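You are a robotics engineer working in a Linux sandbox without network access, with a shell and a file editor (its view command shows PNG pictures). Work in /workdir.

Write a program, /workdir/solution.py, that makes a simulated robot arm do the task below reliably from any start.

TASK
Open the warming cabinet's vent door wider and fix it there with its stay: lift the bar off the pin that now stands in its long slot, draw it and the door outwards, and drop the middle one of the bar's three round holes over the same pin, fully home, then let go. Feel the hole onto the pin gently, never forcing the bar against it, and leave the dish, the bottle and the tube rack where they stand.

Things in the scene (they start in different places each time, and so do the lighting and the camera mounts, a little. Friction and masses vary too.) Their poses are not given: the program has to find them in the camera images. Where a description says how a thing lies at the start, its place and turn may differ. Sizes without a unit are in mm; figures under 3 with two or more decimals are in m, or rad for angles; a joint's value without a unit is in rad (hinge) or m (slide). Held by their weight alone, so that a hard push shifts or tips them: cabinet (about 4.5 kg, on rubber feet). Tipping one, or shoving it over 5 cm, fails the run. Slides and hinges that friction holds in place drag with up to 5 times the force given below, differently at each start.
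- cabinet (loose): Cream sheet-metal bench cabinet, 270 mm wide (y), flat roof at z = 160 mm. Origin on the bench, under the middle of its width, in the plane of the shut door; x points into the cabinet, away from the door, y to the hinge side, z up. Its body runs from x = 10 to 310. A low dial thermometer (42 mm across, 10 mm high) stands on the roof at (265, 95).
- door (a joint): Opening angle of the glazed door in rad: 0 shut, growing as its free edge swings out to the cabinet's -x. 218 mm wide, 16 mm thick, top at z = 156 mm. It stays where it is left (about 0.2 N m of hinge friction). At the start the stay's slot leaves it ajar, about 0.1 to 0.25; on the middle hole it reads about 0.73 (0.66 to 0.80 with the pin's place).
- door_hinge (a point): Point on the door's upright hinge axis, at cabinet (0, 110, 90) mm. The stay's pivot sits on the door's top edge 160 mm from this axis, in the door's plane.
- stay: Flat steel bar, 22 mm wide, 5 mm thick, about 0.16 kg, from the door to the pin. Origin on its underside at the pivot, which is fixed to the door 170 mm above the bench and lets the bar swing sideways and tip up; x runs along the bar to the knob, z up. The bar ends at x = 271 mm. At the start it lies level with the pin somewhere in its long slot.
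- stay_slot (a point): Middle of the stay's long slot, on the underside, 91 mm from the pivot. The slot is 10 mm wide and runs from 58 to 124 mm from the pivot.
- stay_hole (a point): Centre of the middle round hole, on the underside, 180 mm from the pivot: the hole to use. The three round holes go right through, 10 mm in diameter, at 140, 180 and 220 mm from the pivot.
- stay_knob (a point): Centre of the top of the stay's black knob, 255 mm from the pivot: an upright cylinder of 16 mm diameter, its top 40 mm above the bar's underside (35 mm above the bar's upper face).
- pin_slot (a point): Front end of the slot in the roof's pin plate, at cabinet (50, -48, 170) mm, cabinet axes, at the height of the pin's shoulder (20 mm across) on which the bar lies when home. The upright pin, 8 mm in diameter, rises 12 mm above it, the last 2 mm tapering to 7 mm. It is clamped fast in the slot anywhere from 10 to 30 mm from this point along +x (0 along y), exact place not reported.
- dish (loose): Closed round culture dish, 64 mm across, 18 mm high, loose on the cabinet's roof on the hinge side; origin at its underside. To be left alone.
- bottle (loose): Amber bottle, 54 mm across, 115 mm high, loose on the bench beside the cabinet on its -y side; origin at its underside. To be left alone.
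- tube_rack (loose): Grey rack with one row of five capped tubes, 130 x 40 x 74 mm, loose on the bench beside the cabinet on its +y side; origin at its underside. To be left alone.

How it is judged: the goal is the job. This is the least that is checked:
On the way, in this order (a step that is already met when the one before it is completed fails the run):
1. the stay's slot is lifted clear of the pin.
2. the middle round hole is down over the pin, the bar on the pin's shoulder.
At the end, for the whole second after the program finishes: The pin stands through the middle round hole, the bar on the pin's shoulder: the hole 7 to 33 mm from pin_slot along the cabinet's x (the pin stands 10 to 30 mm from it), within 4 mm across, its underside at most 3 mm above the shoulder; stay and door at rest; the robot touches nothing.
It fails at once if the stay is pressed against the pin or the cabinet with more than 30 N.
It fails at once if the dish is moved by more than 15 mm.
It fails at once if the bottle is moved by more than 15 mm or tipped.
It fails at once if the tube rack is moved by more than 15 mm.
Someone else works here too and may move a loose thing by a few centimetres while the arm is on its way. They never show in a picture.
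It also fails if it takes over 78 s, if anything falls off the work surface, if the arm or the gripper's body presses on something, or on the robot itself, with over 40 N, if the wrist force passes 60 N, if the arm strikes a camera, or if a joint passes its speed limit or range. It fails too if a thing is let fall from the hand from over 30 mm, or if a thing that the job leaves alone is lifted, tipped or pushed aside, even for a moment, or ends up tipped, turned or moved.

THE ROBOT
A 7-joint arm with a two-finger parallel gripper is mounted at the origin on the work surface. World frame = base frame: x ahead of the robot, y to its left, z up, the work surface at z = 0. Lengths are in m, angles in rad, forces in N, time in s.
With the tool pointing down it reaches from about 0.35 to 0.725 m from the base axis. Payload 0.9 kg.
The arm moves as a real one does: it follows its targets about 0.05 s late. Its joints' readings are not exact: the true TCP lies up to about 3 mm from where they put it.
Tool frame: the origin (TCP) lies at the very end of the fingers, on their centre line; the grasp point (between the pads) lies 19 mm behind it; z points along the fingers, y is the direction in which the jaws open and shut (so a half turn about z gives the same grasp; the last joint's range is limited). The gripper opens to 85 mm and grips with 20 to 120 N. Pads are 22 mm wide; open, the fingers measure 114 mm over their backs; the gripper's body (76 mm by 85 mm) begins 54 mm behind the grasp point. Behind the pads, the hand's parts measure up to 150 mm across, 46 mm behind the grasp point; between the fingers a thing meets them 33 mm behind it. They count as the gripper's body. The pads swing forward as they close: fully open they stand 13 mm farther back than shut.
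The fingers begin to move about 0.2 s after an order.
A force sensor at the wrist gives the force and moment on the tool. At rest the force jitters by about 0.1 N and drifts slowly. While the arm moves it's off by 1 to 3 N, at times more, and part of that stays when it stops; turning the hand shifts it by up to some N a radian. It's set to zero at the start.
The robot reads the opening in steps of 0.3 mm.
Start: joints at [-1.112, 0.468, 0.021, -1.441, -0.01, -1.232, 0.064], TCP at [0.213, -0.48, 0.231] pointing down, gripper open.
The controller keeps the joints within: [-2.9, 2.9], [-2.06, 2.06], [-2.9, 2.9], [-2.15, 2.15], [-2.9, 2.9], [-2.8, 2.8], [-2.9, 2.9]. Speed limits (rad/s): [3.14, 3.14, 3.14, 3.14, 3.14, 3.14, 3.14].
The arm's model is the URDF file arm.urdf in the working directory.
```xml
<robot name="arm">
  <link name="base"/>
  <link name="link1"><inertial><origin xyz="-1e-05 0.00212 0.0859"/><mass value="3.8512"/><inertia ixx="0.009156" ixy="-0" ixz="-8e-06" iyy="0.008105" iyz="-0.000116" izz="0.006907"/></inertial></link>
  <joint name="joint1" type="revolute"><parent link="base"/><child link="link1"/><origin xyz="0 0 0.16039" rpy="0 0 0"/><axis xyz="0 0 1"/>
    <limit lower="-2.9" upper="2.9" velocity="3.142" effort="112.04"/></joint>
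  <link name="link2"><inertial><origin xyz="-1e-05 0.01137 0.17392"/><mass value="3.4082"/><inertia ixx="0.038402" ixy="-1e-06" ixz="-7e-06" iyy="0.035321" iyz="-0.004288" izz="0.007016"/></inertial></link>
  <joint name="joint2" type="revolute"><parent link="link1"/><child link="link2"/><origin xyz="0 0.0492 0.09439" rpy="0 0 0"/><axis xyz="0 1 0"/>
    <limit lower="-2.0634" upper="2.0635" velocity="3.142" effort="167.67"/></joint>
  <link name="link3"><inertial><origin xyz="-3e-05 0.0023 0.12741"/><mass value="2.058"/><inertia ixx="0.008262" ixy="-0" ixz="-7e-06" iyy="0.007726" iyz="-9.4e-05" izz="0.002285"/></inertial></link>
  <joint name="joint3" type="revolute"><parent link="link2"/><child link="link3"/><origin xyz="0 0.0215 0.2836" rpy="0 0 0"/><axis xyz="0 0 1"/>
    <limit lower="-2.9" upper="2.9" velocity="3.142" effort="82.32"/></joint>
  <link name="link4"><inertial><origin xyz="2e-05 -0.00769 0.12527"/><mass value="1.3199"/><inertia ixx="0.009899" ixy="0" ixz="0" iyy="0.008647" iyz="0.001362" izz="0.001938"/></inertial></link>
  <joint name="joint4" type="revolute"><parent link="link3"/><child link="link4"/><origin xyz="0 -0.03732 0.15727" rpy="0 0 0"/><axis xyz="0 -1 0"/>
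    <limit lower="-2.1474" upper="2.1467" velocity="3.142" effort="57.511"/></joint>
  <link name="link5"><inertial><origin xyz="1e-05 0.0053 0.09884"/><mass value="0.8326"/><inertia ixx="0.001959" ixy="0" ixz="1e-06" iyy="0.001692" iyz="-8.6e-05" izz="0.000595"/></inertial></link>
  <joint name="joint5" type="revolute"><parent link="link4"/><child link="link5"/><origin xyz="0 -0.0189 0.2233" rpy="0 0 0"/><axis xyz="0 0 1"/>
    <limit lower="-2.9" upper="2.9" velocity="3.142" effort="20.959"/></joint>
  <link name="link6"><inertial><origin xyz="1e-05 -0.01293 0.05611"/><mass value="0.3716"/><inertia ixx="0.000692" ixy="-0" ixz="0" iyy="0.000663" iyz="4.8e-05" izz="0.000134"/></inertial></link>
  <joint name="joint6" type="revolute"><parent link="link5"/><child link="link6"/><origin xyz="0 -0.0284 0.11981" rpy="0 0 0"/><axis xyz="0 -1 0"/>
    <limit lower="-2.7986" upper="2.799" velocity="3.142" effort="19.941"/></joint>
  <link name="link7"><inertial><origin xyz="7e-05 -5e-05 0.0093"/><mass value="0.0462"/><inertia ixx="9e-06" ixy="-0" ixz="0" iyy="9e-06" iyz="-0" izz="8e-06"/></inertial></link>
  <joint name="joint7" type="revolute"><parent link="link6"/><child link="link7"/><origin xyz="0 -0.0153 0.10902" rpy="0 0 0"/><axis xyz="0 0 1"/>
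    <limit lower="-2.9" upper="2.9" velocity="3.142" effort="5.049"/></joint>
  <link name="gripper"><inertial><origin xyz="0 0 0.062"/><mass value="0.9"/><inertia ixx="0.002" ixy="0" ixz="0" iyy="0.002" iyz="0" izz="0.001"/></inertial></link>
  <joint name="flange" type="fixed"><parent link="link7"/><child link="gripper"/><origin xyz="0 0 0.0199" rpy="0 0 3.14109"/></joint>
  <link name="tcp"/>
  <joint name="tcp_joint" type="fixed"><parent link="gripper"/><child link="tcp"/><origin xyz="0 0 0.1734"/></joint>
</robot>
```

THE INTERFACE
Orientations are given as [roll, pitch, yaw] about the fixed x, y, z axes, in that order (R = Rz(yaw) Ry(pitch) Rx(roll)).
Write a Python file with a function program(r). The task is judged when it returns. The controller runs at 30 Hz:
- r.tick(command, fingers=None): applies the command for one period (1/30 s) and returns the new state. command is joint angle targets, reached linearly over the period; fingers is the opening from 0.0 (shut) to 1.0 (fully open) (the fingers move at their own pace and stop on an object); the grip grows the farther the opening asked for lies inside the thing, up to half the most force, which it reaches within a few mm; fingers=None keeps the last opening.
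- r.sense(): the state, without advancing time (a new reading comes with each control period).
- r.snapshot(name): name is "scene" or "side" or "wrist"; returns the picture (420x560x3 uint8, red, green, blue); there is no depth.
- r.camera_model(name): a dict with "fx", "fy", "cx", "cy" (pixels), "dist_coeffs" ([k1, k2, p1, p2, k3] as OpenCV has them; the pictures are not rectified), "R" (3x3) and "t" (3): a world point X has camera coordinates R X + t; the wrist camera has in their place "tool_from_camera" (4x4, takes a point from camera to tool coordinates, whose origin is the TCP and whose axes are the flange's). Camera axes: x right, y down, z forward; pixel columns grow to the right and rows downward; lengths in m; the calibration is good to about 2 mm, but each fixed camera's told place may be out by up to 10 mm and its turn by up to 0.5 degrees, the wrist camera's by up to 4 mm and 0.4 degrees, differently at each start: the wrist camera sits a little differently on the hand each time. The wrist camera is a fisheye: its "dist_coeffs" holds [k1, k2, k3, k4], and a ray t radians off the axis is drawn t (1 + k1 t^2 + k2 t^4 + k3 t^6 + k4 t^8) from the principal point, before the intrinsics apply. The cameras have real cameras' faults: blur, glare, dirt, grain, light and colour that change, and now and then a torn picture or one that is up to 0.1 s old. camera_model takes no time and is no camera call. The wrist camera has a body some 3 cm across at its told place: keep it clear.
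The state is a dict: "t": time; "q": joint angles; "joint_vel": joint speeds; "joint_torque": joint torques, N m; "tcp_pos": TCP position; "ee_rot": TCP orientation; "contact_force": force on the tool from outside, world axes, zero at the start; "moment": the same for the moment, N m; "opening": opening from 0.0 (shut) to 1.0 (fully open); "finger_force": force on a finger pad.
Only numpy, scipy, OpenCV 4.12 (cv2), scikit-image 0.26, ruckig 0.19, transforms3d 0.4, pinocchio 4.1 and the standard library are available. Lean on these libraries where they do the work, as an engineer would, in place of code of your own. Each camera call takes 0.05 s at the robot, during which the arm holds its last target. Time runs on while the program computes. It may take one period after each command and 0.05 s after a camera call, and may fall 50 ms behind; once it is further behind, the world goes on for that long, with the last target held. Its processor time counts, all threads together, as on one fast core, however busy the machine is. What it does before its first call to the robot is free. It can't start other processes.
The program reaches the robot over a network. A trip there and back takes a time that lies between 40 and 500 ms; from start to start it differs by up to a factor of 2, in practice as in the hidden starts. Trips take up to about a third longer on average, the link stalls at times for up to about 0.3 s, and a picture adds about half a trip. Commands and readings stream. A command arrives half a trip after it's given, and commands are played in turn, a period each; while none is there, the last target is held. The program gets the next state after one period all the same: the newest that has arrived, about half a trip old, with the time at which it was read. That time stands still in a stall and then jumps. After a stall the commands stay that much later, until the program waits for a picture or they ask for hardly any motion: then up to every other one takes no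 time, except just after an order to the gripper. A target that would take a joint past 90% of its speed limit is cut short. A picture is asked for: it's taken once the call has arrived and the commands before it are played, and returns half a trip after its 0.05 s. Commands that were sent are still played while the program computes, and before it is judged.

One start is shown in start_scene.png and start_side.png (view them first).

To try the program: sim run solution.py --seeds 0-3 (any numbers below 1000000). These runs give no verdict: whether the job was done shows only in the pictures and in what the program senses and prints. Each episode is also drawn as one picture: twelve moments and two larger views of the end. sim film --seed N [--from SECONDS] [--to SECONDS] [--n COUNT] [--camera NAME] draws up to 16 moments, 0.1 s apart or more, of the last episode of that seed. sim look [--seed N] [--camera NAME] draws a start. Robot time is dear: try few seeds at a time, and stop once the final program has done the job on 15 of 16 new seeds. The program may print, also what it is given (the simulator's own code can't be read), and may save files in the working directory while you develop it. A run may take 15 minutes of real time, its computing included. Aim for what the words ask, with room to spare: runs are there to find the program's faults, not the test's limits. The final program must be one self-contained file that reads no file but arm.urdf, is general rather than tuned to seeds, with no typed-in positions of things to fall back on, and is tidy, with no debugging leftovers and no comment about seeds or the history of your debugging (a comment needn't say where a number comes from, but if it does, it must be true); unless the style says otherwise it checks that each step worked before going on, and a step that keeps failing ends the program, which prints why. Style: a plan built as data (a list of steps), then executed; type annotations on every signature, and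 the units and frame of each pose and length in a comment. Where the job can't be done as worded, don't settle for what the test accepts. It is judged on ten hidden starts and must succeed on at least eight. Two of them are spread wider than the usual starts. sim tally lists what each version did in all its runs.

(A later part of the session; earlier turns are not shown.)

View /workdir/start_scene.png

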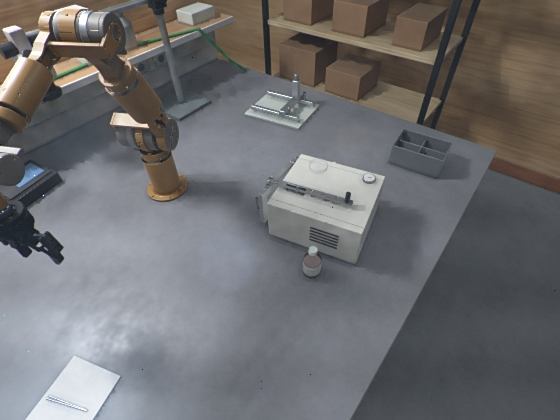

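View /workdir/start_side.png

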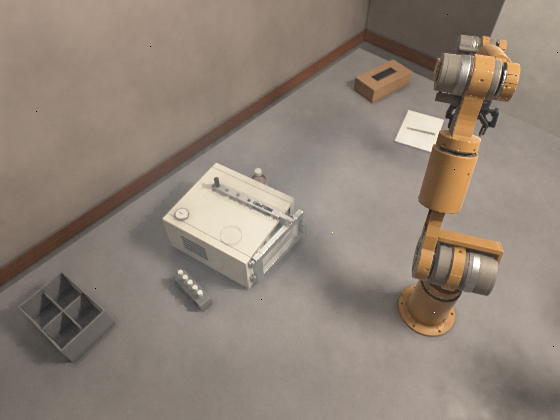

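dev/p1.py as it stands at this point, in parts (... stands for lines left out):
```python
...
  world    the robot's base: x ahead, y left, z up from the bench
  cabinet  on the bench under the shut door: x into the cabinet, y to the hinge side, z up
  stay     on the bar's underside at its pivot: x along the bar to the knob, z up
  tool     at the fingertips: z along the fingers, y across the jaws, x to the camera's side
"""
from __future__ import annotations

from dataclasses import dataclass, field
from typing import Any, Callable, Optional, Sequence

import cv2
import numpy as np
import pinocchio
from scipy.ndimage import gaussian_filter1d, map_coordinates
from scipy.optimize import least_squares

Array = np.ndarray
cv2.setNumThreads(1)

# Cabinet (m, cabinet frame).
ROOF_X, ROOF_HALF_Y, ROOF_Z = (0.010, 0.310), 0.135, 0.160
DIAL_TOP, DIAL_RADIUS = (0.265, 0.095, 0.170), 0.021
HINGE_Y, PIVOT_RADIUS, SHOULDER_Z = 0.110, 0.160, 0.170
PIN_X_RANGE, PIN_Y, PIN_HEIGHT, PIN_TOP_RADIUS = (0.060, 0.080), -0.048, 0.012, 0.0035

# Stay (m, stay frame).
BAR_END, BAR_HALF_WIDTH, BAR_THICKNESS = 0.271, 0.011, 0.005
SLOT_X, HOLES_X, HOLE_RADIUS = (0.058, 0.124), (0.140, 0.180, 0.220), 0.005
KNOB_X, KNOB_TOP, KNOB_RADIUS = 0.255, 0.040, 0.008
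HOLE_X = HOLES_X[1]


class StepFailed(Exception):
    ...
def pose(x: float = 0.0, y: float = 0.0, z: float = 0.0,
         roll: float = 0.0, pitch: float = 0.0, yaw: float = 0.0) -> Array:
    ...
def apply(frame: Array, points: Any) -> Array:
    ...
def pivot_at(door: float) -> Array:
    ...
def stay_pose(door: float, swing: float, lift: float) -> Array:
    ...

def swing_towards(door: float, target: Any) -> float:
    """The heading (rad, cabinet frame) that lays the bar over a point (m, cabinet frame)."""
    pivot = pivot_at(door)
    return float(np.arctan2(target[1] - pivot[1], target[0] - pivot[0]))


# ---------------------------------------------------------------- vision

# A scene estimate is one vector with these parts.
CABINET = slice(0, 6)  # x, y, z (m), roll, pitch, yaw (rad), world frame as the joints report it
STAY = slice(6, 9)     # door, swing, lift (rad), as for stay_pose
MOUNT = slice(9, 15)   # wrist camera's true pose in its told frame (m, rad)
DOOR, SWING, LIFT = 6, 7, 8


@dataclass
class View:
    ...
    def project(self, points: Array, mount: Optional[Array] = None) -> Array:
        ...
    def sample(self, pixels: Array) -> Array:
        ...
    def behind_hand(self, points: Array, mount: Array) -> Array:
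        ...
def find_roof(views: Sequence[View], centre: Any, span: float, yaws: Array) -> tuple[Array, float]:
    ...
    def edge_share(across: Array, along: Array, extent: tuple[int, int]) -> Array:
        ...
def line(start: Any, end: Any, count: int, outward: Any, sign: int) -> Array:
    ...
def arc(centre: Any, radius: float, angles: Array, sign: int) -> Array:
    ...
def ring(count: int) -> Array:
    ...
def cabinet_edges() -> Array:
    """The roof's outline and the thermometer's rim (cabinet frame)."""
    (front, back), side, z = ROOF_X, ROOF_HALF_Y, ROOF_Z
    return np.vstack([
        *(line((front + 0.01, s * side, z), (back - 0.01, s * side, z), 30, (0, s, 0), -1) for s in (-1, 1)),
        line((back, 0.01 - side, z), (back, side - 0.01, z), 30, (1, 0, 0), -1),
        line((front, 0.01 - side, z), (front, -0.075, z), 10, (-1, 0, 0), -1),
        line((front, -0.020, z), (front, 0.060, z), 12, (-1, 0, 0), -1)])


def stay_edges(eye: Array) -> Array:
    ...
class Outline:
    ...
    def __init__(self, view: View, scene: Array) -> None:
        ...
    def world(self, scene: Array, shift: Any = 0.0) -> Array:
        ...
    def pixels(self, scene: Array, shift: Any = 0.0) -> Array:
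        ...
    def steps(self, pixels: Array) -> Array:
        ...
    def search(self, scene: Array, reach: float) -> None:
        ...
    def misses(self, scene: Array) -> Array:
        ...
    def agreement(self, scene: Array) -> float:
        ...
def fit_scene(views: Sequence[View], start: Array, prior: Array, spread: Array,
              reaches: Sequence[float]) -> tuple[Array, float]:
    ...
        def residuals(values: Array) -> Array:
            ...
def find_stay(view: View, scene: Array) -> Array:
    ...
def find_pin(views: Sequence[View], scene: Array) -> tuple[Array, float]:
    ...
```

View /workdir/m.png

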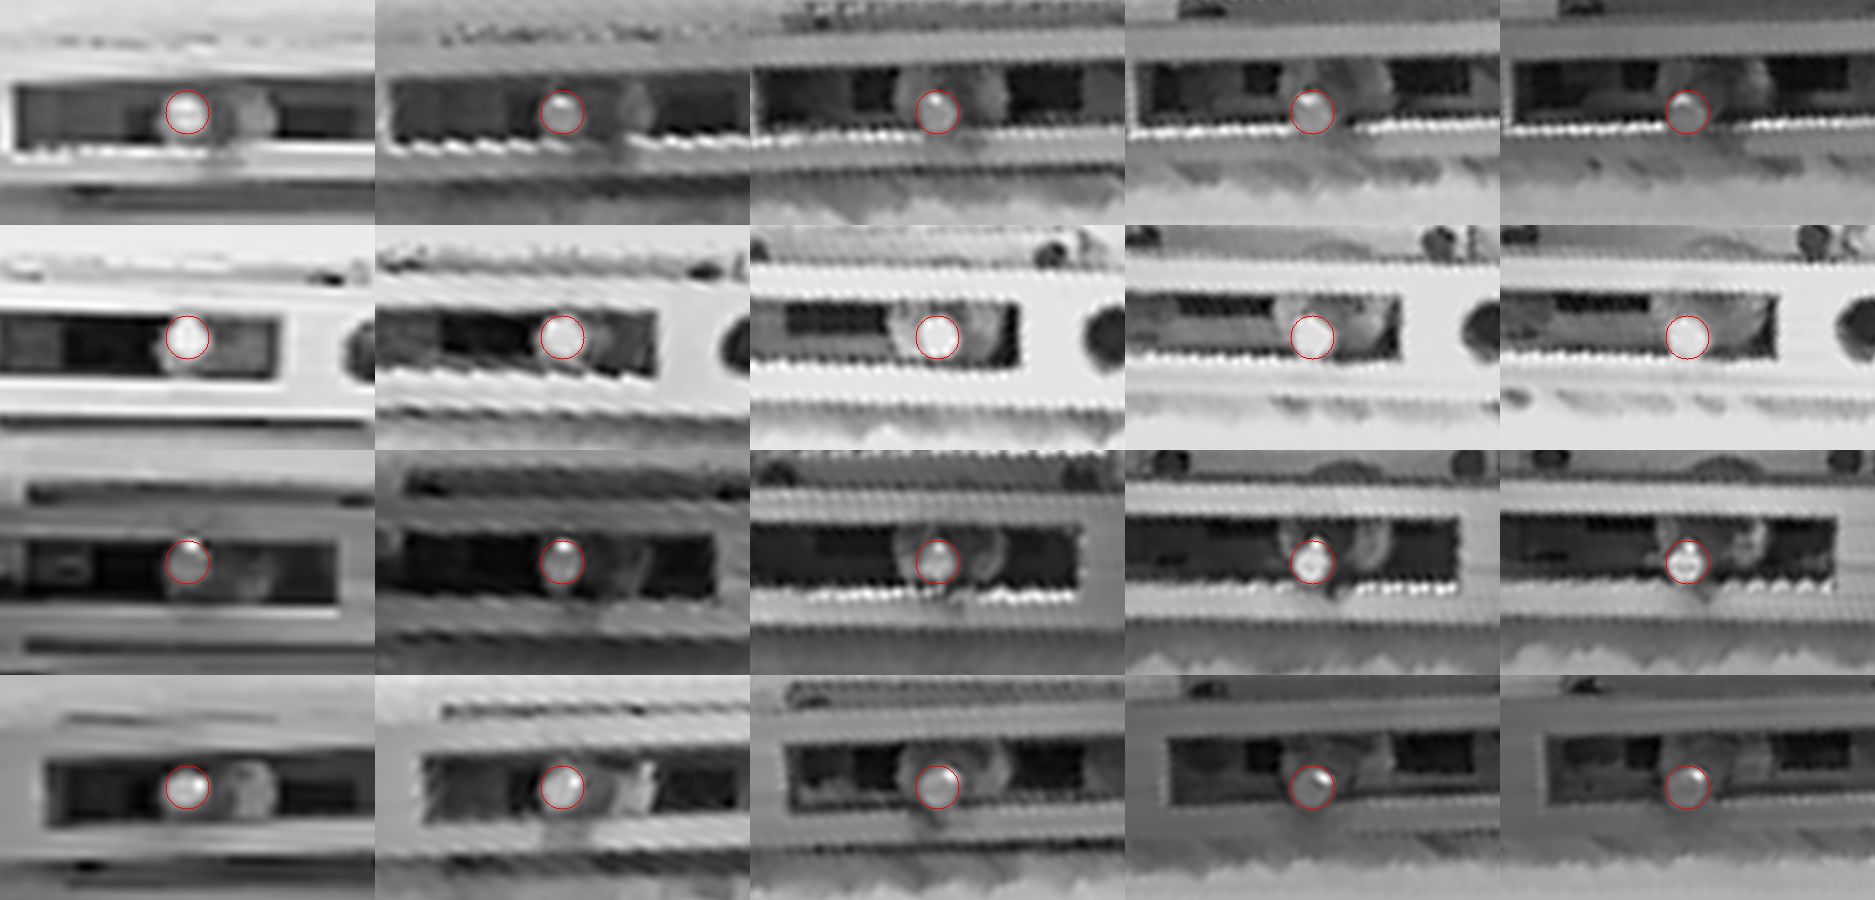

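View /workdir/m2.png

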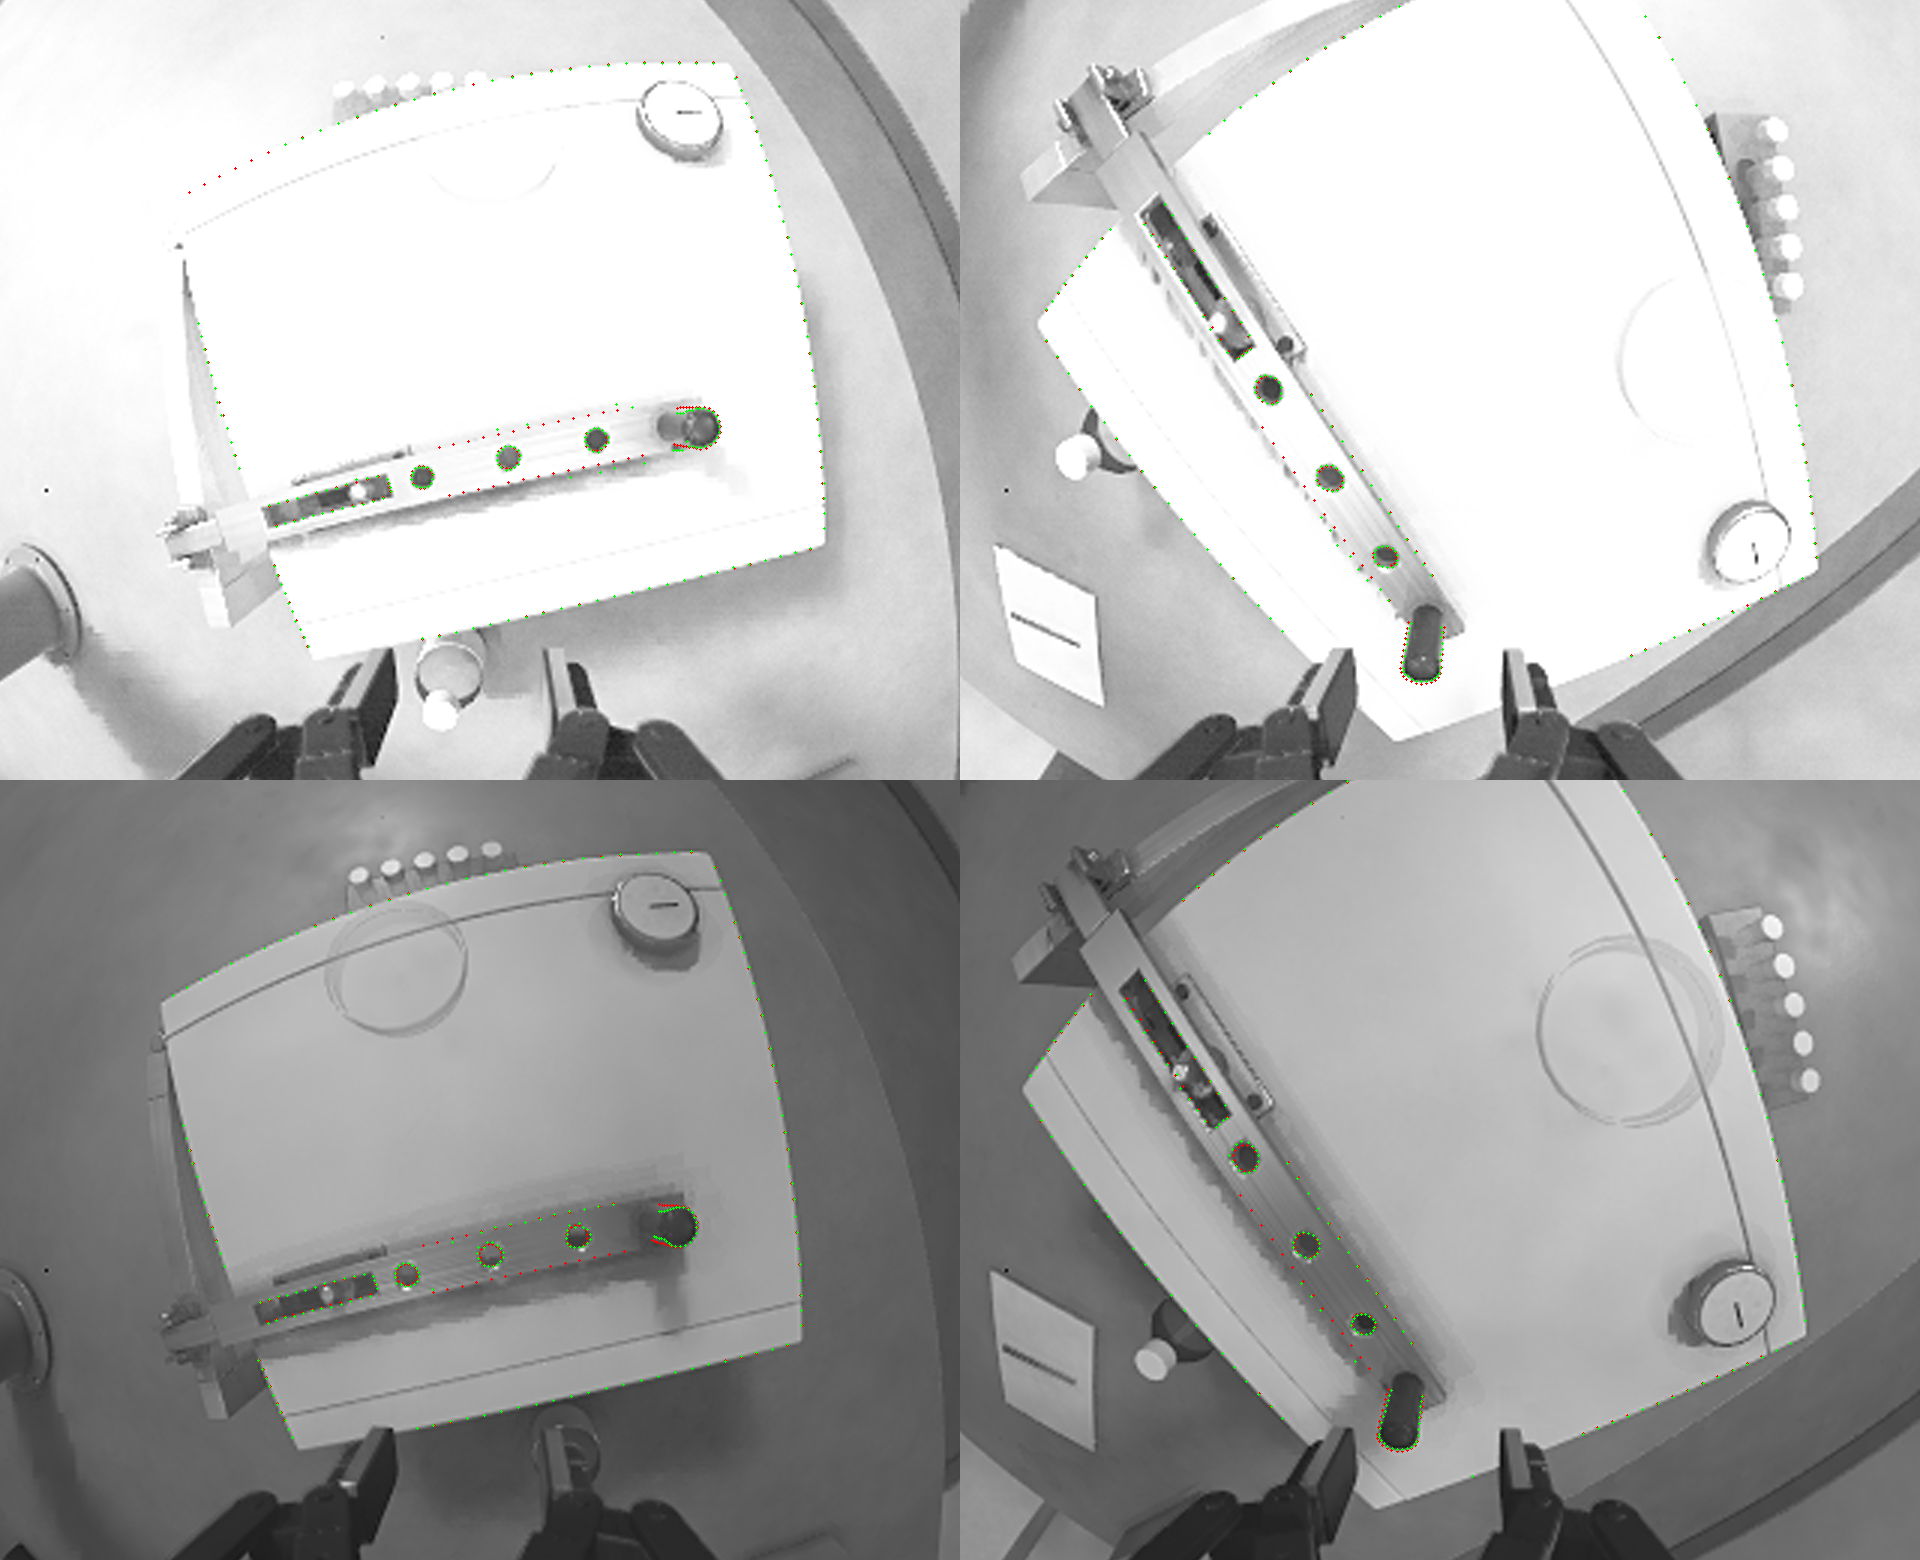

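```bash
cd /workdir; python3 - <<'E'
s=open('dev/p1.py').read()
s=s.replace("DIAL_TOP, DIAL_RADIUS = (0.265, 0.095, 0.170), 0.021\n","").replace("The roof's outline and the thermometer's rim (cabinet frame).","The roof's outline, less the stretch under the bar (cabinet frame).")
s=s.replace("BAR_END, BAR_HALF_WIDTH, BAR_THICKNESS = 0.271, 0.011, 0.005","BAR_HALF_WIDTH, BAR_THICKNESS = 0.011, 0.005")
s=s.replace("from dataclasses import dataclass, field","from dataclasses import dataclass")
s=s.replace("import pinocchio\n","import pinocchio\nimport ruckig\n").replace("from scipy.optimize import least_squares","from scipy.optimize import brentq, least_squares")
s=s.replace("PIN_X_RANGE, PIN_Y, PIN_HEIGHT, PIN_TOP_RADIUS = (0.060, 0.080), -0.048, 0.012, 0.0035","PIN_X_RANGE, PIN_Y = (0.060, 0.080), -0.048\nPIN_HEIGHT, PIN_RADIUS, PIN_TOP_RADIUS = 0.012, 0.004, 0.0035")
s=s.replace('''

# ---------------------------------------------------------------- vision
''','''

def over_pin(pin: Array, along: float, height: float) -> Array:
    """Door, swing and lift (rad) that put the bar's point `along` m from the pivot
    `height` m above the shoulder of the pin (m, cabinet frame)."""
    lift = np.arcsin(height / along)
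    door = brentq(lambda angle: np.linalg.norm((pin - pivot_at(angle))[:2]) - along * np.cos(lift), -0.3, 1.4)
    return np.array([door, swing_towards(door, pin), lift])


# ---------------------------------------------------------------- vision
''')
s+='''

# ---------------------------------------------------------------- arm

PERIOD = 1 / 30        # s
FULL_OPENING = 0.085   # m
JOINT_LIMITS = np.array([2.9, 2.06, 2.9, 2.15, 2.9, 2.8, 2.9])  # rad, either way


def ramp(distance: float, speed: float, acceleration: float) -> Array:
    """The share of `distance` covered after each period of a smooth move (any one unit, per s)."""
    request = ruckig.InputParameter(1)
    request.current_position, request.target_position = [0.0], [max(distance, 1e-6)]
    request.max_velocity, request.max_acceleration, request.max_jerk = [speed], [acceleration], [6 * acceleration]
    trajectory = ruckig.Trajectory(1)
    ruckig.Ruckig(1).calculate(request, trajectory)
    times = np.minimum(np.arange(PERIOD, trajectory.duration + PERIOD, PERIOD), trajectory.duration)
    return np.array([trajectory.at_time(t)[0][0] for t in times]) / request.target_position[0]


class Arm:
    """Kinematics, guarded moves and pictures."""

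    def __init__(self, robot: Any) -> None:
        self.model = pinocchio.buildModelFromUrdf("arm.urdf")
        self.data = self.model.createData()
        self.tcp = self.model.getFrameId("tcp")
        self.robot = robot
        self.state = robot.sense()
        self.target = np.array(self.state["q"])  # rad, the last joint command
        self.zero = np.zeros(3)                  # N, world frame

    def tool(self, joints: Array) -> Array:
        """The tool's pose (world frame) at joint angles (rad)."""
        pinocchio.framesForwardKinematics(self.model, self.data, joints)
        return self.data.oMf[self.tcp].homogeneous.copy()

    def solve(self, goal: Array, seed: Array, margin: float = 0.03) -> Optional[Array]:
        """Joint angles (rad) for a tool pose (world frame), keeping joint 3 as in `seed`;
        None if it is out of reach or within `margin` rad of a limit or of a straight elbow."""
        joints, free = seed.copy(), [0, 1, 3, 4, 5, 6]
        for _ in range(60):
            now = self.tool(joints)
            error = np.concatenate([goal[:3, 3] - now[:3, 3], pinocchio.log3(goal[:3, :3] @ now[:3, :3].T)])
            if np.abs(error).max() < 1e-6:
                allowed = np.all(np.abs(joints) < JOINT_LIMITS - margin) and joints[3] < -0.3 - margin
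                return joints if allowed else None
            jacobian = pinocchio.computeFrameJacobian(self.model, self.data, joints, self.tcp,
                                                      pinocchio.LOCAL_WORLD_ALIGNED)[:, free]
            step = np.linalg.lstsq(jacobian, error, rcond=1e-4)[0]
            joints[free] += step * min(1.0, 0.3 / np.abs(step).max())
        return None

    def solve_afresh(self, goal: Array, margin: float = 0.03) -> Optional[Array]:
        """As `solve`, from an elbow-up posture facing the goal (world frame)."""
        bearing = np.arctan2(goal[1, 3], goal[0, 3])
        turn = (bearing - np.arctan2(goal[1, 0], goal[0, 0]) + np.pi) % (2 * np.pi) - np.pi
        return self.solve(goal, np.array([bearing, 0.6, 0.0, -1.25, 0.0, -1.25, turn]), margin)

    def tick(self, joints: Array, gap: Optional[float] = None) -> None:
        """Command joint angles (rad), and perhaps the pads' gap (m), for one period."""
        self.target = joints
        self.state = self.robot.tick(joints, None if gap is None else gap / FULL_OPENING)

    def force(self) -> Array:
        """Force on the tool since the last `tare` (N, world frame)."""
        return self.state["contact_force"] - self.zero

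    def hold(self, duration: float, gap: Optional[float] = None) -> Array:
        """Stand still for `duration` s; returns the mean force meanwhile (N, world frame)."""
        forces = []
        for _ in range(round(duration / PERIOD)):
            self.tick(self.target, gap)
            forces.append(self.force())
        return np.mean(forces, axis=0)

    def settle(self) -> None:
        """Wait until fresh readings show the arm at rest on its target."""
        calm = 0
        for _ in range(round(2.0 / PERIOD)):
            before = self.state["t"]
            self.tick(self.target)
            if self.state["t"] > before:
                still = np.abs(self.state["joint_vel"]).max() < 0.01
                calm = calm + 1 if still and np.abs(self.state["q"] - self.target).max() < 0.004 else 0
            if calm >= 4:
                return

    def tare(self) -> None:
        """Take the present force as zero."""
        self.zero = self.zero + self.hold(0.2)

    def travel(self, goal: Array, gap: Optional[float] = None) -> None:
        """Move through free space to a tool pose (world frame), setting the pads' gap (m)."""
        start, end = self.target, self.solve_afresh(goal)
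        if end is None:
            raise StepFailed(f"the tool cannot reach {np.round(goal[:3, 3], 3)}")
        for share in ramp(np.abs(end - start).max(), 1.3, 2.5):
            self.tick(start + share * (end - start), gap)
        self.settle()

    def follow(self, path: Callable[[float], Array], speed: float, limit: float) -> bool:
        """Follow `path` (0 to 1, giving tool poses in the world frame) at `speed` m/s.

        If the force passes `limit` N, goes back to where that was felt and returns False.
        """
        length = np.linalg.norm(path(1.0)[:3, 3] - path(0.0)[:3, 3])
        course = [self.target]
        for share in ramp(length, speed, 0.15):
            course.append(self.solve(path(share), course[-1]))
            if course[-1] is None:
                raise StepFailed("the path leaves the arm's reach")
        for joints in course[1:]:
            self.tick(joints)
            if np.linalg.norm(self.force()) > limit:
                self.tick(np.array(self.state["q"]))
                self.settle()
                return False
        self.settle()
        return bool(np.linalg.norm(self.force()) <= limit)

    def move(self, goal: Array, speed: float, limit: float) -> bool:
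        """As `follow`, straight to a tool pose (world frame)."""
        start, end = pinocchio.SE3(self.tool(self.target)), pinocchio.SE3(goal)
        return self.follow(lambda share: pinocchio.SE3.Interpolate(start, end, share).homogeneous, speed, limit)

    def look(self, name: str, count: int = 3) -> View:
        """The median of `count` pictures, which leaves out a torn or stale one."""
        pictures = [self.robot.snapshot(name).astype(np.float32).mean(axis=2) for _ in range(count)]
        grey, model = np.median(pictures, axis=0), self.robot.camera_model(name)
        self.state = self.robot.sense()
        if name == "wrist":
            camera = self.tool(np.array(self.state["q"])) @ model["tool_from_camera"]
            return View(grey, model, camera, self.state["opening"] * FULL_OPENING)
        world_in_camera = np.eye(4)
        world_in_camera[:3, :3], world_in_camera[:3, 3] = model["R"], model["t"]
        return View(grey, model, np.linalg.inv(world_in_camera))


# ---------------------------------------------------------------- the job

TRAVEL_Z = 0.32      # m, world frame: fingertips well above everything on the bench
APPROACH_GAP = 0.05  # m between the pads
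HOVER = 0.045        # m above the grasp
GRIP_Z = 0.027       # m, stay frame: middle of the stretch of knob that the pads hold
GRIP_DEPTH = 0.013   # m, tool frame: how far the fingertips reach past that point
CLEARANCE = 0.005    # m between the carried bar and the pin's top
MIN_AGREEMENT = 0.45  # share of the model's edges that a picture must confirm

# Tool poses (cabinet frame) for the survey; the differing turns reveal how the camera is mounted.
SURVEY = [pose(0.08, PIN_Y, 0.25, roll=np.pi), pose(0.09, -0.12, 0.245, roll=np.pi, yaw=1.35)]
# Holes' trial places (m, cabinet x and y from the seen pin), should the bar land on the pin's top.
TRIAL_OFFSETS = [(0.0, 0.0), *(0.0016 * np.array([np.cos(a), np.sin(a)]) for a in ring(6)[[0, 3, 1, 4, 2, 5]])]

# How far each part of the scene may differ from what was believed (m, rad).
CABINET_SPREAD = [0.02, 0.02, 0.003, 0.004, 0.004, 0.1]
MOUNT_SPREAD = [0.003, 0.003, 0.003, 0.005, 0.005, 0.005]


def spread_of(stay: Sequence[float] = (0, 0, 0), mount: bool = False) -> Array:
    """A spread for `fit_scene` (m, rad): the cabinet is always free, the rest as asked."""
    return np.concatenate([CABINET_SPREAD, stay, np.multiply(MOUNT_SPREAD, mount)])


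def raised(frame: Array, height: float) -> Array:
    """A pose (world frame) moved up by `height` m."""
    return pose(z=height) @ frame


def require(condition: Any, complaint: str) -> None:
    """Fail the step unless the condition holds."""
    if not condition:
        raise StepFailed(complaint)


class Job:
    """What is known of the scene, and the steps that act on it."""

    def __init__(self, arm: Arm) -> None:
        self.arm = arm
        self.scene = np.zeros(15)
        self.pin = np.zeros(3)  # m, cabinet frame: centre of the pin's top
        self.grip = np.eye(4)   # the tool's pose in the stay frame

    def cabinet(self) -> Array:
        """The cabinet's pose (world frame)."""
        return pose(*self.scene[CABINET])

    def tool_for(self, stay: Array) -> Array:
        """The tool's pose (world frame) that holds the stay at door, swing and lift (rad)."""
        return self.cabinet() @ stay_pose(*stay) @ self.grip

    def hole_offset(self) -> Array:
        """The middle hole from the middle of the pin's shoulder (m, cabinet axes)."""
        return apply(stay_pose(*self.scene[STAY]), [HOLE_X, 0, 0]) - [*self.pin[:2], SHOULDER_Z]

    def pin_along_bar(self) -> float:
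        """The pin's distance from the stay's pivot (m)."""
        return float(np.linalg.norm((self.pin - pivot_at(self.scene[DOOR]))[:2]))

    def centred(self) -> Array:
        """Door, swing and lift (rad) as now, but with the pin midway across the slot."""
        return np.array([self.scene[DOOR], swing_towards(self.scene[DOOR], self.pin), self.scene[LIFT]])

    def acquire(self, view: View) -> None:
        """Find cabinet and stay in one wrist picture, even if the cabinet has been moved."""
        middle = apply(self.cabinet(), [np.mean(ROOF_X), 0, 0])
        guess = self.scene.copy()
        guess[CABINET], _ = find_roof([view], middle, 0.56, self.scene[CABINET][5] + np.arange(-0.3, 0.31, 0.025))
        scene, _ = fit_scene([view], guess, guess, spread_of(), (6, 3))
        scene = find_stay(view, scene)
        guess[STAY] = scene[STAY]
        scene, agreement = fit_scene([view], scene, guess, spread_of((0.1, 0.1, 0)), (3, 2))
        require(agreement > MIN_AGREEMENT, "the wrist camera does not show the cabinet and its stay")
        self.scene = scene

    def track(self, lift_spread: float = 0.0) -> None:
        """Correct the scene from a new wrist picture; the bar's tilt only within `lift_spread` rad."""
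        for _ in range(2):
            scene, agreement = fit_scene([self.arm.look("wrist")], self.scene, self.scene,
                                         spread_of((0.05, 0.05, lift_spread)), (5, 3, 2, 2))
            if agreement > MIN_AGREEMENT:
                self.scene = scene
                return
        raise StepFailed("the cabinet or its stay is not where it should be")

    def track_held(self) -> None:
        """Look at the held stay and take any slip into the grip."""
        self.track(lift_spread=0.01)
        self.grip = np.linalg.inv(self.cabinet() @ stay_pose(*self.scene[STAY])) @ self.arm.tool(self.arm.target)

    def carry(self, goal: Array, speed: float, limit: float) -> bool:
        """Take the held stay to door, swing and lift (rad), the hand turning with the bar.

        The hand moves at `speed` m/s; stops and returns False if the force passes `limit` N.
        """
        start = self.scene[STAY].copy()
        arrived = self.arm.follow(lambda share: self.tool_for(start + share * (goal - start)), speed, limit)
        place = self.arm.tool(self.arm.target)[:3, 3]
        self.scene[STAY] = least_squares(lambda stay: 1e3 * (self.tool_for(stay)[:3, 3] - place), goal).x
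        return arrived

    def choose_grip(self) -> None:
        """The grip with the camera most nearly over the pin that the arm can keep all the way.

        The hand leans about its jaws' axis, which adds reach and leaves the pads flat on the knob.
        """
        level = np.array([*self.centred()[:2], 0.0])
        stays = [level, level + [0, 0, 0.25], over_pin(self.pin, HOLE_X, 0.02), over_pin(self.pin, HOLE_X, 0.0)]
        for lean in (0.25, 0.4, 0.55):
            for turn in np.arange(2.7, 1.8, -0.1):
                self.grip = (pose(KNOB_X, 0, GRIP_Z, roll=np.pi, yaw=turn)
                             @ pose(pitch=-lean) @ pose(z=GRIP_DEPTH))
                tools = [raised(self.tool_for(level), HOVER), *map(self.tool_for, stays)]
                solutions = [self.arm.solve_afresh(tool, margin=0.12) for tool in tools]
                if all(joints is not None and joints[6] < 0 for joints in solutions):
                    return
        raise StepFailed("the knob is out of the arm's reach")

    # The steps. Each raises StepFailed unless it has seen or felt that it worked.

    def locate_cabinet(self) -> None:
        """Rise, then find the cabinet roughly with the fixed cameras; its door faces the arm."""
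        tool = self.arm.tool(self.arm.target)
        self.arm.travel(raised(tool, max(TRAVEL_Z - 0.04 - tool[2, 3], 0.0)), APPROACH_GAP)
        views = [self.arm.look(name, 1) for name in ("scene", "side")]
        self.scene[CABINET], seen = find_roof(views, (0.6, 0.0), 1.2, np.radians(np.arange(-65, 66, 2.5)))
        require(seen > 0.45, "the fixed cameras do not show the cabinet")

    def survey(self) -> None:
        """Measure cabinet, stay, pin and the camera's mount together from three sides."""
        self.scene[MOUNT] = 0.0
        views = []
        for viewpoint in SURVEY:
            self.arm.travel(self.cabinet() @ viewpoint)
            views.append(self.arm.look("wrist"))
            self.acquire(views[-1])
        self.pin = np.array([np.mean(PIN_X_RANGE), PIN_Y, SHOULDER_Z + PIN_HEIGHT])
        self.choose_grip()
        self.arm.travel(raised(self.tool_for(self.centred()), HOVER))
        views.append(self.arm.look("wrist"))
        prior = self.scene.copy()
        prior[CABINET][2:5] = 0.0
        scene, agreement = fit_scene(views, self.scene, prior, spread_of((0.1, 0.1, 0), mount=True),
                                     (10, 7, 5, 3, 2, 2))
        require(agreement > MIN_AGREEMENT and np.abs(scene[MOUNT][:3]).max() < 0.008,
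                "the pictures disagree: the cabinet may have been moved")
        self.scene = scene
        self.pin, contrast = find_pin(views, scene)
        require(contrast > 0.15, "the pin cannot be made out in the slot")

    def reach_knob(self) -> None:
        """Lower the open jaws round the knob and centre them by sight."""
        self.arm.tare()
        require(self.arm.move(raised(self.tool_for(self.centred()), HOVER), 0.05, 10.0), "the hand met something")
        for _ in range(3):
            require(self.arm.move(self.tool_for(self.centred()), 0.04, 8.0), "the hand met something")
            self.track()
            miss = self.tool_for(self.centred())[:3, 3] - self.arm.tool(self.arm.target)[:3, 3]
            if np.linalg.norm(miss) < 0.001:
                return
        raise StepFailed("the jaws do not centre on the knob")

    def grasp_knob(self) -> None:
        """Close slowly, giving way sideways so that the bar is not levered against the pin."""
        self.arm.tare()
        self.arm.hold(0.6, gap=2 * KNOB_RADIUS + 0.010)
        for gap in np.arange(2 * KNOB_RADIUS + 0.010, 2 * KNOB_RADIUS - 0.006, -0.0003):
            tool = self.arm.tool(self.arm.target)
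            push = self.arm.force() @ tool[:3, 1]
            give = np.clip(3e-5 * (push - np.clip(push, -1.0, 1.0)), -2e-4, 2e-4)  # m per period
            joints = self.arm.solve(tool @ pose(y=give), self.arm.target)
            self.arm.tick(self.arm.target if joints is None else joints, gap)
        self.arm.hold(0.5)
        gap = self.arm.state["opening"] * FULL_OPENING
        require(abs(gap - 2 * KNOB_RADIUS) < 0.004 and self.arm.state["finger_force"] > 10,
                f"the jaws closed to {1e3 * gap:.1f} mm without holding the knob")
        self.track_held()

    def lift_off_pin(self) -> None:
        """Tip the bar up until its slot is clear of the pin."""
        roomy = SLOT_X[1] - PIN_RADIUS - 0.004  # m: tipping brings the slot's far end towards the pin
        if self.pin_along_bar() > roomy:
            require(self.carry(over_pin(self.pin, roomy, 0.0), 0.01, 15.0), "the door does not give")
            self.arm.tare()
        nearest = min(self.pin_along_bar(), np.mean(SLOT_X)) - PIN_RADIUS
        goal = np.array([*self.centred()[:2], np.arctan((PIN_HEIGHT + CLEARANCE) / nearest)])
        require(self.carry(goal, 0.025, 9.0), "the bar catches as it is lifted")
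        self.track_held()
        require(nearest * np.tan(self.scene[LIFT]) > PIN_HEIGHT + 0.002, "the bar has not cleared the pin")

    def draw_out(self) -> None:
        """Draw bar and door outwards until the middle hole is seen over the pin."""
        self.arm.tare()
        goal = over_pin(self.pin, HOLE_X, PIN_HEIGHT + CLEARANCE)
        for speed in (0.035, 0.01, 0.01, 0.01, 0.01):
            require(self.carry(goal, speed, 22.0), "the door does not give")
            self.track_held()
            miss = np.linalg.norm(self.hole_offset()[:2])
            if miss < 0.0004:
                return
        require(miss < 0.001, f"the hole stays {1e3 * miss:.1f} mm from the pin")

    def feel_onto_pin(self) -> None:
        """Lower the hole over the pin, stopping at a light touch, until the bar is on the shoulder."""
        for offset in TRIAL_OFFSETS:
            pin = self.pin + [*offset, 0.0]
            require(self.carry(over_pin(pin, HOLE_X, PIN_HEIGHT + 0.002), 0.01, 22.0), "the bar catches")
            self.arm.tare()
            for height, speed in ((PIN_HEIGHT - 0.004, 0.003), (0.002, 0.006), (-0.003, 0.002)):
                if not self.carry(over_pin(pin, HOLE_X, height), speed, 4.0):
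                    break
            if self.hole_offset()[2] < 0.0015:
                break
            self.carry(np.array([*self.scene[STAY][:2], np.arcsin((PIN_HEIGHT + 0.002) / HOLE_X)]), 0.01, 22.0)
        else:
            raise StepFailed("the hole does not go down over the pin")
        self.track_held()
        self.require_home()

    def let_go(self) -> None:
        """Open the jaws and rise clear of the knob."""
        self.arm.hold(0.8, gap=APPROACH_GAP)
        require(self.arm.state["opening"] * FULL_OPENING > 0.03, "the jaws have not opened")
        self.arm.tare()
        require(self.arm.move(raised(self.arm.tool(self.arm.target), HOVER), 0.06, 10.0), "the hand met something")

    def confirm(self) -> None:
        """See that the released bar has stayed home."""
        self.track(lift_spread=0.05)
        self.require_home()

    def require_home(self) -> None:
        """Fail unless the middle hole is round the pin with the bar on its shoulder."""
        offset = self.hole_offset()
        require(np.linalg.norm(offset[:2]) < 0.003 and offset[2] < 0.0025,
                f"the hole is {np.round(1e3 * offset, 1)} mm from home")


@dataclass(frozen=True)
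class Step:
    """One entry of the plan."""
    name: str
    action: Callable[[Job], None]
    attempts: int = 1
    back_to: Optional[str] = None  # the step to resume from after a failure; None: this one


PLAN = [
    Step("locate the cabinet", Job.locate_cabinet, attempts=3),
    Step("survey", Job.survey, attempts=3),
    Step("reach the knob", Job.reach_knob),
    Step("grasp the knob", Job.grasp_knob),
    Step("lift the bar off the pin", Job.lift_off_pin),
    Step("draw the door out", Job.draw_out),
    Step("feel the hole onto the pin", Job.feel_onto_pin),
    Step("let go", Job.let_go),
    Step("confirm", Job.confirm),
]


def program(r: Any) -> None:
    """Execute the plan; a step that keeps failing ends it."""
    job = Job(Arm(r))
    names = [step.name for step in PLAN]
    failures = dict.fromkeys(names, 0)
    index = 0
    while index < len(PLAN):
        step = PLAN[index]
        try:
            step.action(job)
            index += 1
        except StepFailed as failure:
            failures[step.name] += 1
            print(f"'{step.name}' failed: {failure}")
            if failures[step.name] >= step.attempts:
                print("Giving up.")
                return
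            index = names.index(step.back_to or step.name)
    print(f"Done: the door stands at {job.scene[DOOR]:.2f} rad on the middle hole.")
'''
open('solution.py','w').write(s)
E
cat > dev/wrap.py <<'E'


import pickle as _pk
_program=program
def program(r):
    np.set_printoptions(precision=4,suppress=True,linewidth=200)
    L=dict(ticks=[],views=[],marks=[])
    class R:
        def tick(s,q,f=None):
            st=r.tick(q,f);L['ticks'].append((np.array(q),st));return st
        def __getattr__(s,n): return getattr(r,n)
    G=globals();fs=G['fit_scene'];fp=G['find_pin'];fr=G['find_roof'];J=[None];ag=[]
    def fit(v,*a):
        o=fs(v,*a);ag.append(round(o[1],2));L['views'].append((r.sense()['t'],v,o,a));return o
    def pin_(v,s):
        o=fp(v,s);print('  pin',o[0]*1e3,round(o[1],2),'mount',s[MOUNT]*1e3);return o
    def roof(*a):
        o=fr(*a);ag.append(('roof',round(o[1],2)));return o
    G['fit_scene']=fit;G['find_pin']=pin_;G['find_roof']=roof
    def wrapstep(st):
        def f(job):
            J[0]=job;t0=r.sense()['t'];n=len(L['ticks']);F0=r.sense()['contact_force']
            try: st.action(job)
            finally:
                F=max([np.linalg.norm(x[1]['contact_force']-F0) for x in L['ticks'][n:]]+[0])
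                L['marks'].append((st.name,t0))
                print(f"{r.sense()['t']:5.1f} {st.name[:10]:10} dF {F:4.1f} stay",job.scene[STAY],'hole',np.round(job.hole_offset()*1e3,1),ag);ag.clear()
        return Step(st.name,f,*[getattr(st,k) for k in list(st.__dataclass_fields__)[2:]])
    PLAN[:]=[wrapstep(s) for s in PLAN]
    try: _program(R())
    finally:
        c=J[0].scene[CABINET];nm=f'data/run_{c[0]*1000:.0f}_{c[1]*1000:.0f}.pkl';print(nm,c)
        L['views']=[(t,[dict(vars(x),grey=x.grey.astype('f2')) for x in v],o,a) for t,v,o,a in L['views']];L['pin']=J[0].pin
        _pk.dump(L,open(nm,'wb'))
E
cat solution.py dev/wrap.py > dev/logged.py; sim run dev/logged.py --seeds 0-1
```

```text
seed 0: ran (27.15 s, 0.5 s of it while the program computed)
  peaks (forces smoothed over 0.04 s; joint_speed as a share of its limit): {'wrist_N': 5.94, 'joint_speed': 0.42}
  printed:
      1.2 locate the dF  1.9 stay [0. 0. 0.] hole [180. -50.   0.] [('roof', 0.9)]
      pin [ 77.8 -48.2 182. ] 0.54 mount [-1.521  -3.6036  0.348   1.2661  2.9295  3.0006]
      8.1 survey     dF 15.5 stay [ 0.2103 -0.0262  0.    ] hole [68.7 -3.   0. ] [('roof', 0.71), 0.3, 0.76, ('roof', 0.7), 0.7, 0.7, 0.74]
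     11.0 reach the  dF  1.3 stay [ 0.2074 -0.0263  0.    ] hole [69.2 -3.1  0. ] [0.83]
     14.4 grasp the  dF  3.3 stay [ 0.2078 -0.0133 -0.0007] hole [69.2 -0.8 -0.1] [0.87]
     17.3 lift the b dF  6.9 stay [ 0.207  -0.0177  0.1947] hole [65.9 -1.5 34.8] [0.74]
     25.8 draw the d dF 10.5 stay [ 0.6543 -0.1826  0.093 ] hole [ 1.1 -1.3 16.7] [0.62, 0.62, 0.62, 0.64, 0.59]
    'draw the door out' failed: the hole stays 1.7 mm from the pin
    Giving up.
    data/run_461_-68.pkl [ 0.4605 -0.0677  0.0003  0.0047 -0.0074 -0.2886]
seed 1: ran (70.83 s, 0.55 s of it while the program computed)
  peaks (forces smoothed over 0.04 s; joint_speed as a share of its limit): {'wrist_N': 7.63, 'joint_speed': 0.42}
  printed:
      1.3 locate the dF  2.1 stay [0. 0. 0.] hole [180. -50.   0.] [('roof', 0.91)]
      pin [ 67.8 -48.2 182. ] 0.66 mount [ 3.1357 -2.7686 -0.1056  2.0563 -1.0948  1.6935]
      8.7 survey     dF 11.3 stay [0.1299 0.0193 0.    ] hole [91.4  3.   0. ] [('roof', 0.82), 0.26, 0.83, ('roof', 0.9), 0.77, 0.79, 0.79]
     11.7 reach the  dF  1.4 stay [0.1265 0.0193 0.    ] hole [92.  3.  0.] [0.82]
     15.2 grasp the  dF  1.6 stay [0.1272 0.0073 0.0015] hole [91.9  0.8  0.3] [0.88]
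     18.2 lift the b dF  5.5 stay [0.1263 0.0078 0.2094] hole [88.1  0.8 37.4] [0.87]
     26.8 draw the d dF  2.2 stay [ 0.7338 -0.2225  0.0923] hole [-0.1 -0.2 16.6] [0.79, 0.68]
     69.4 feel the h dF 13.4 stay [ 0.7318 -0.2288  0.0779] hole [ 0.1 -1.5 14. ] []
    'feel the hole onto the pin' failed: the hole does not go down over the pin
    Giving up.
    data/run_444_53.pkl [ 0.4441  0.0528  0.0001  0.0036 -0.0052  0.2705]
seed 0 drawn, picture: /workdir/pics/film_12_0.png
seed 1 drawn, picture: /workdir/pics/film_12_1.png
2 run
```

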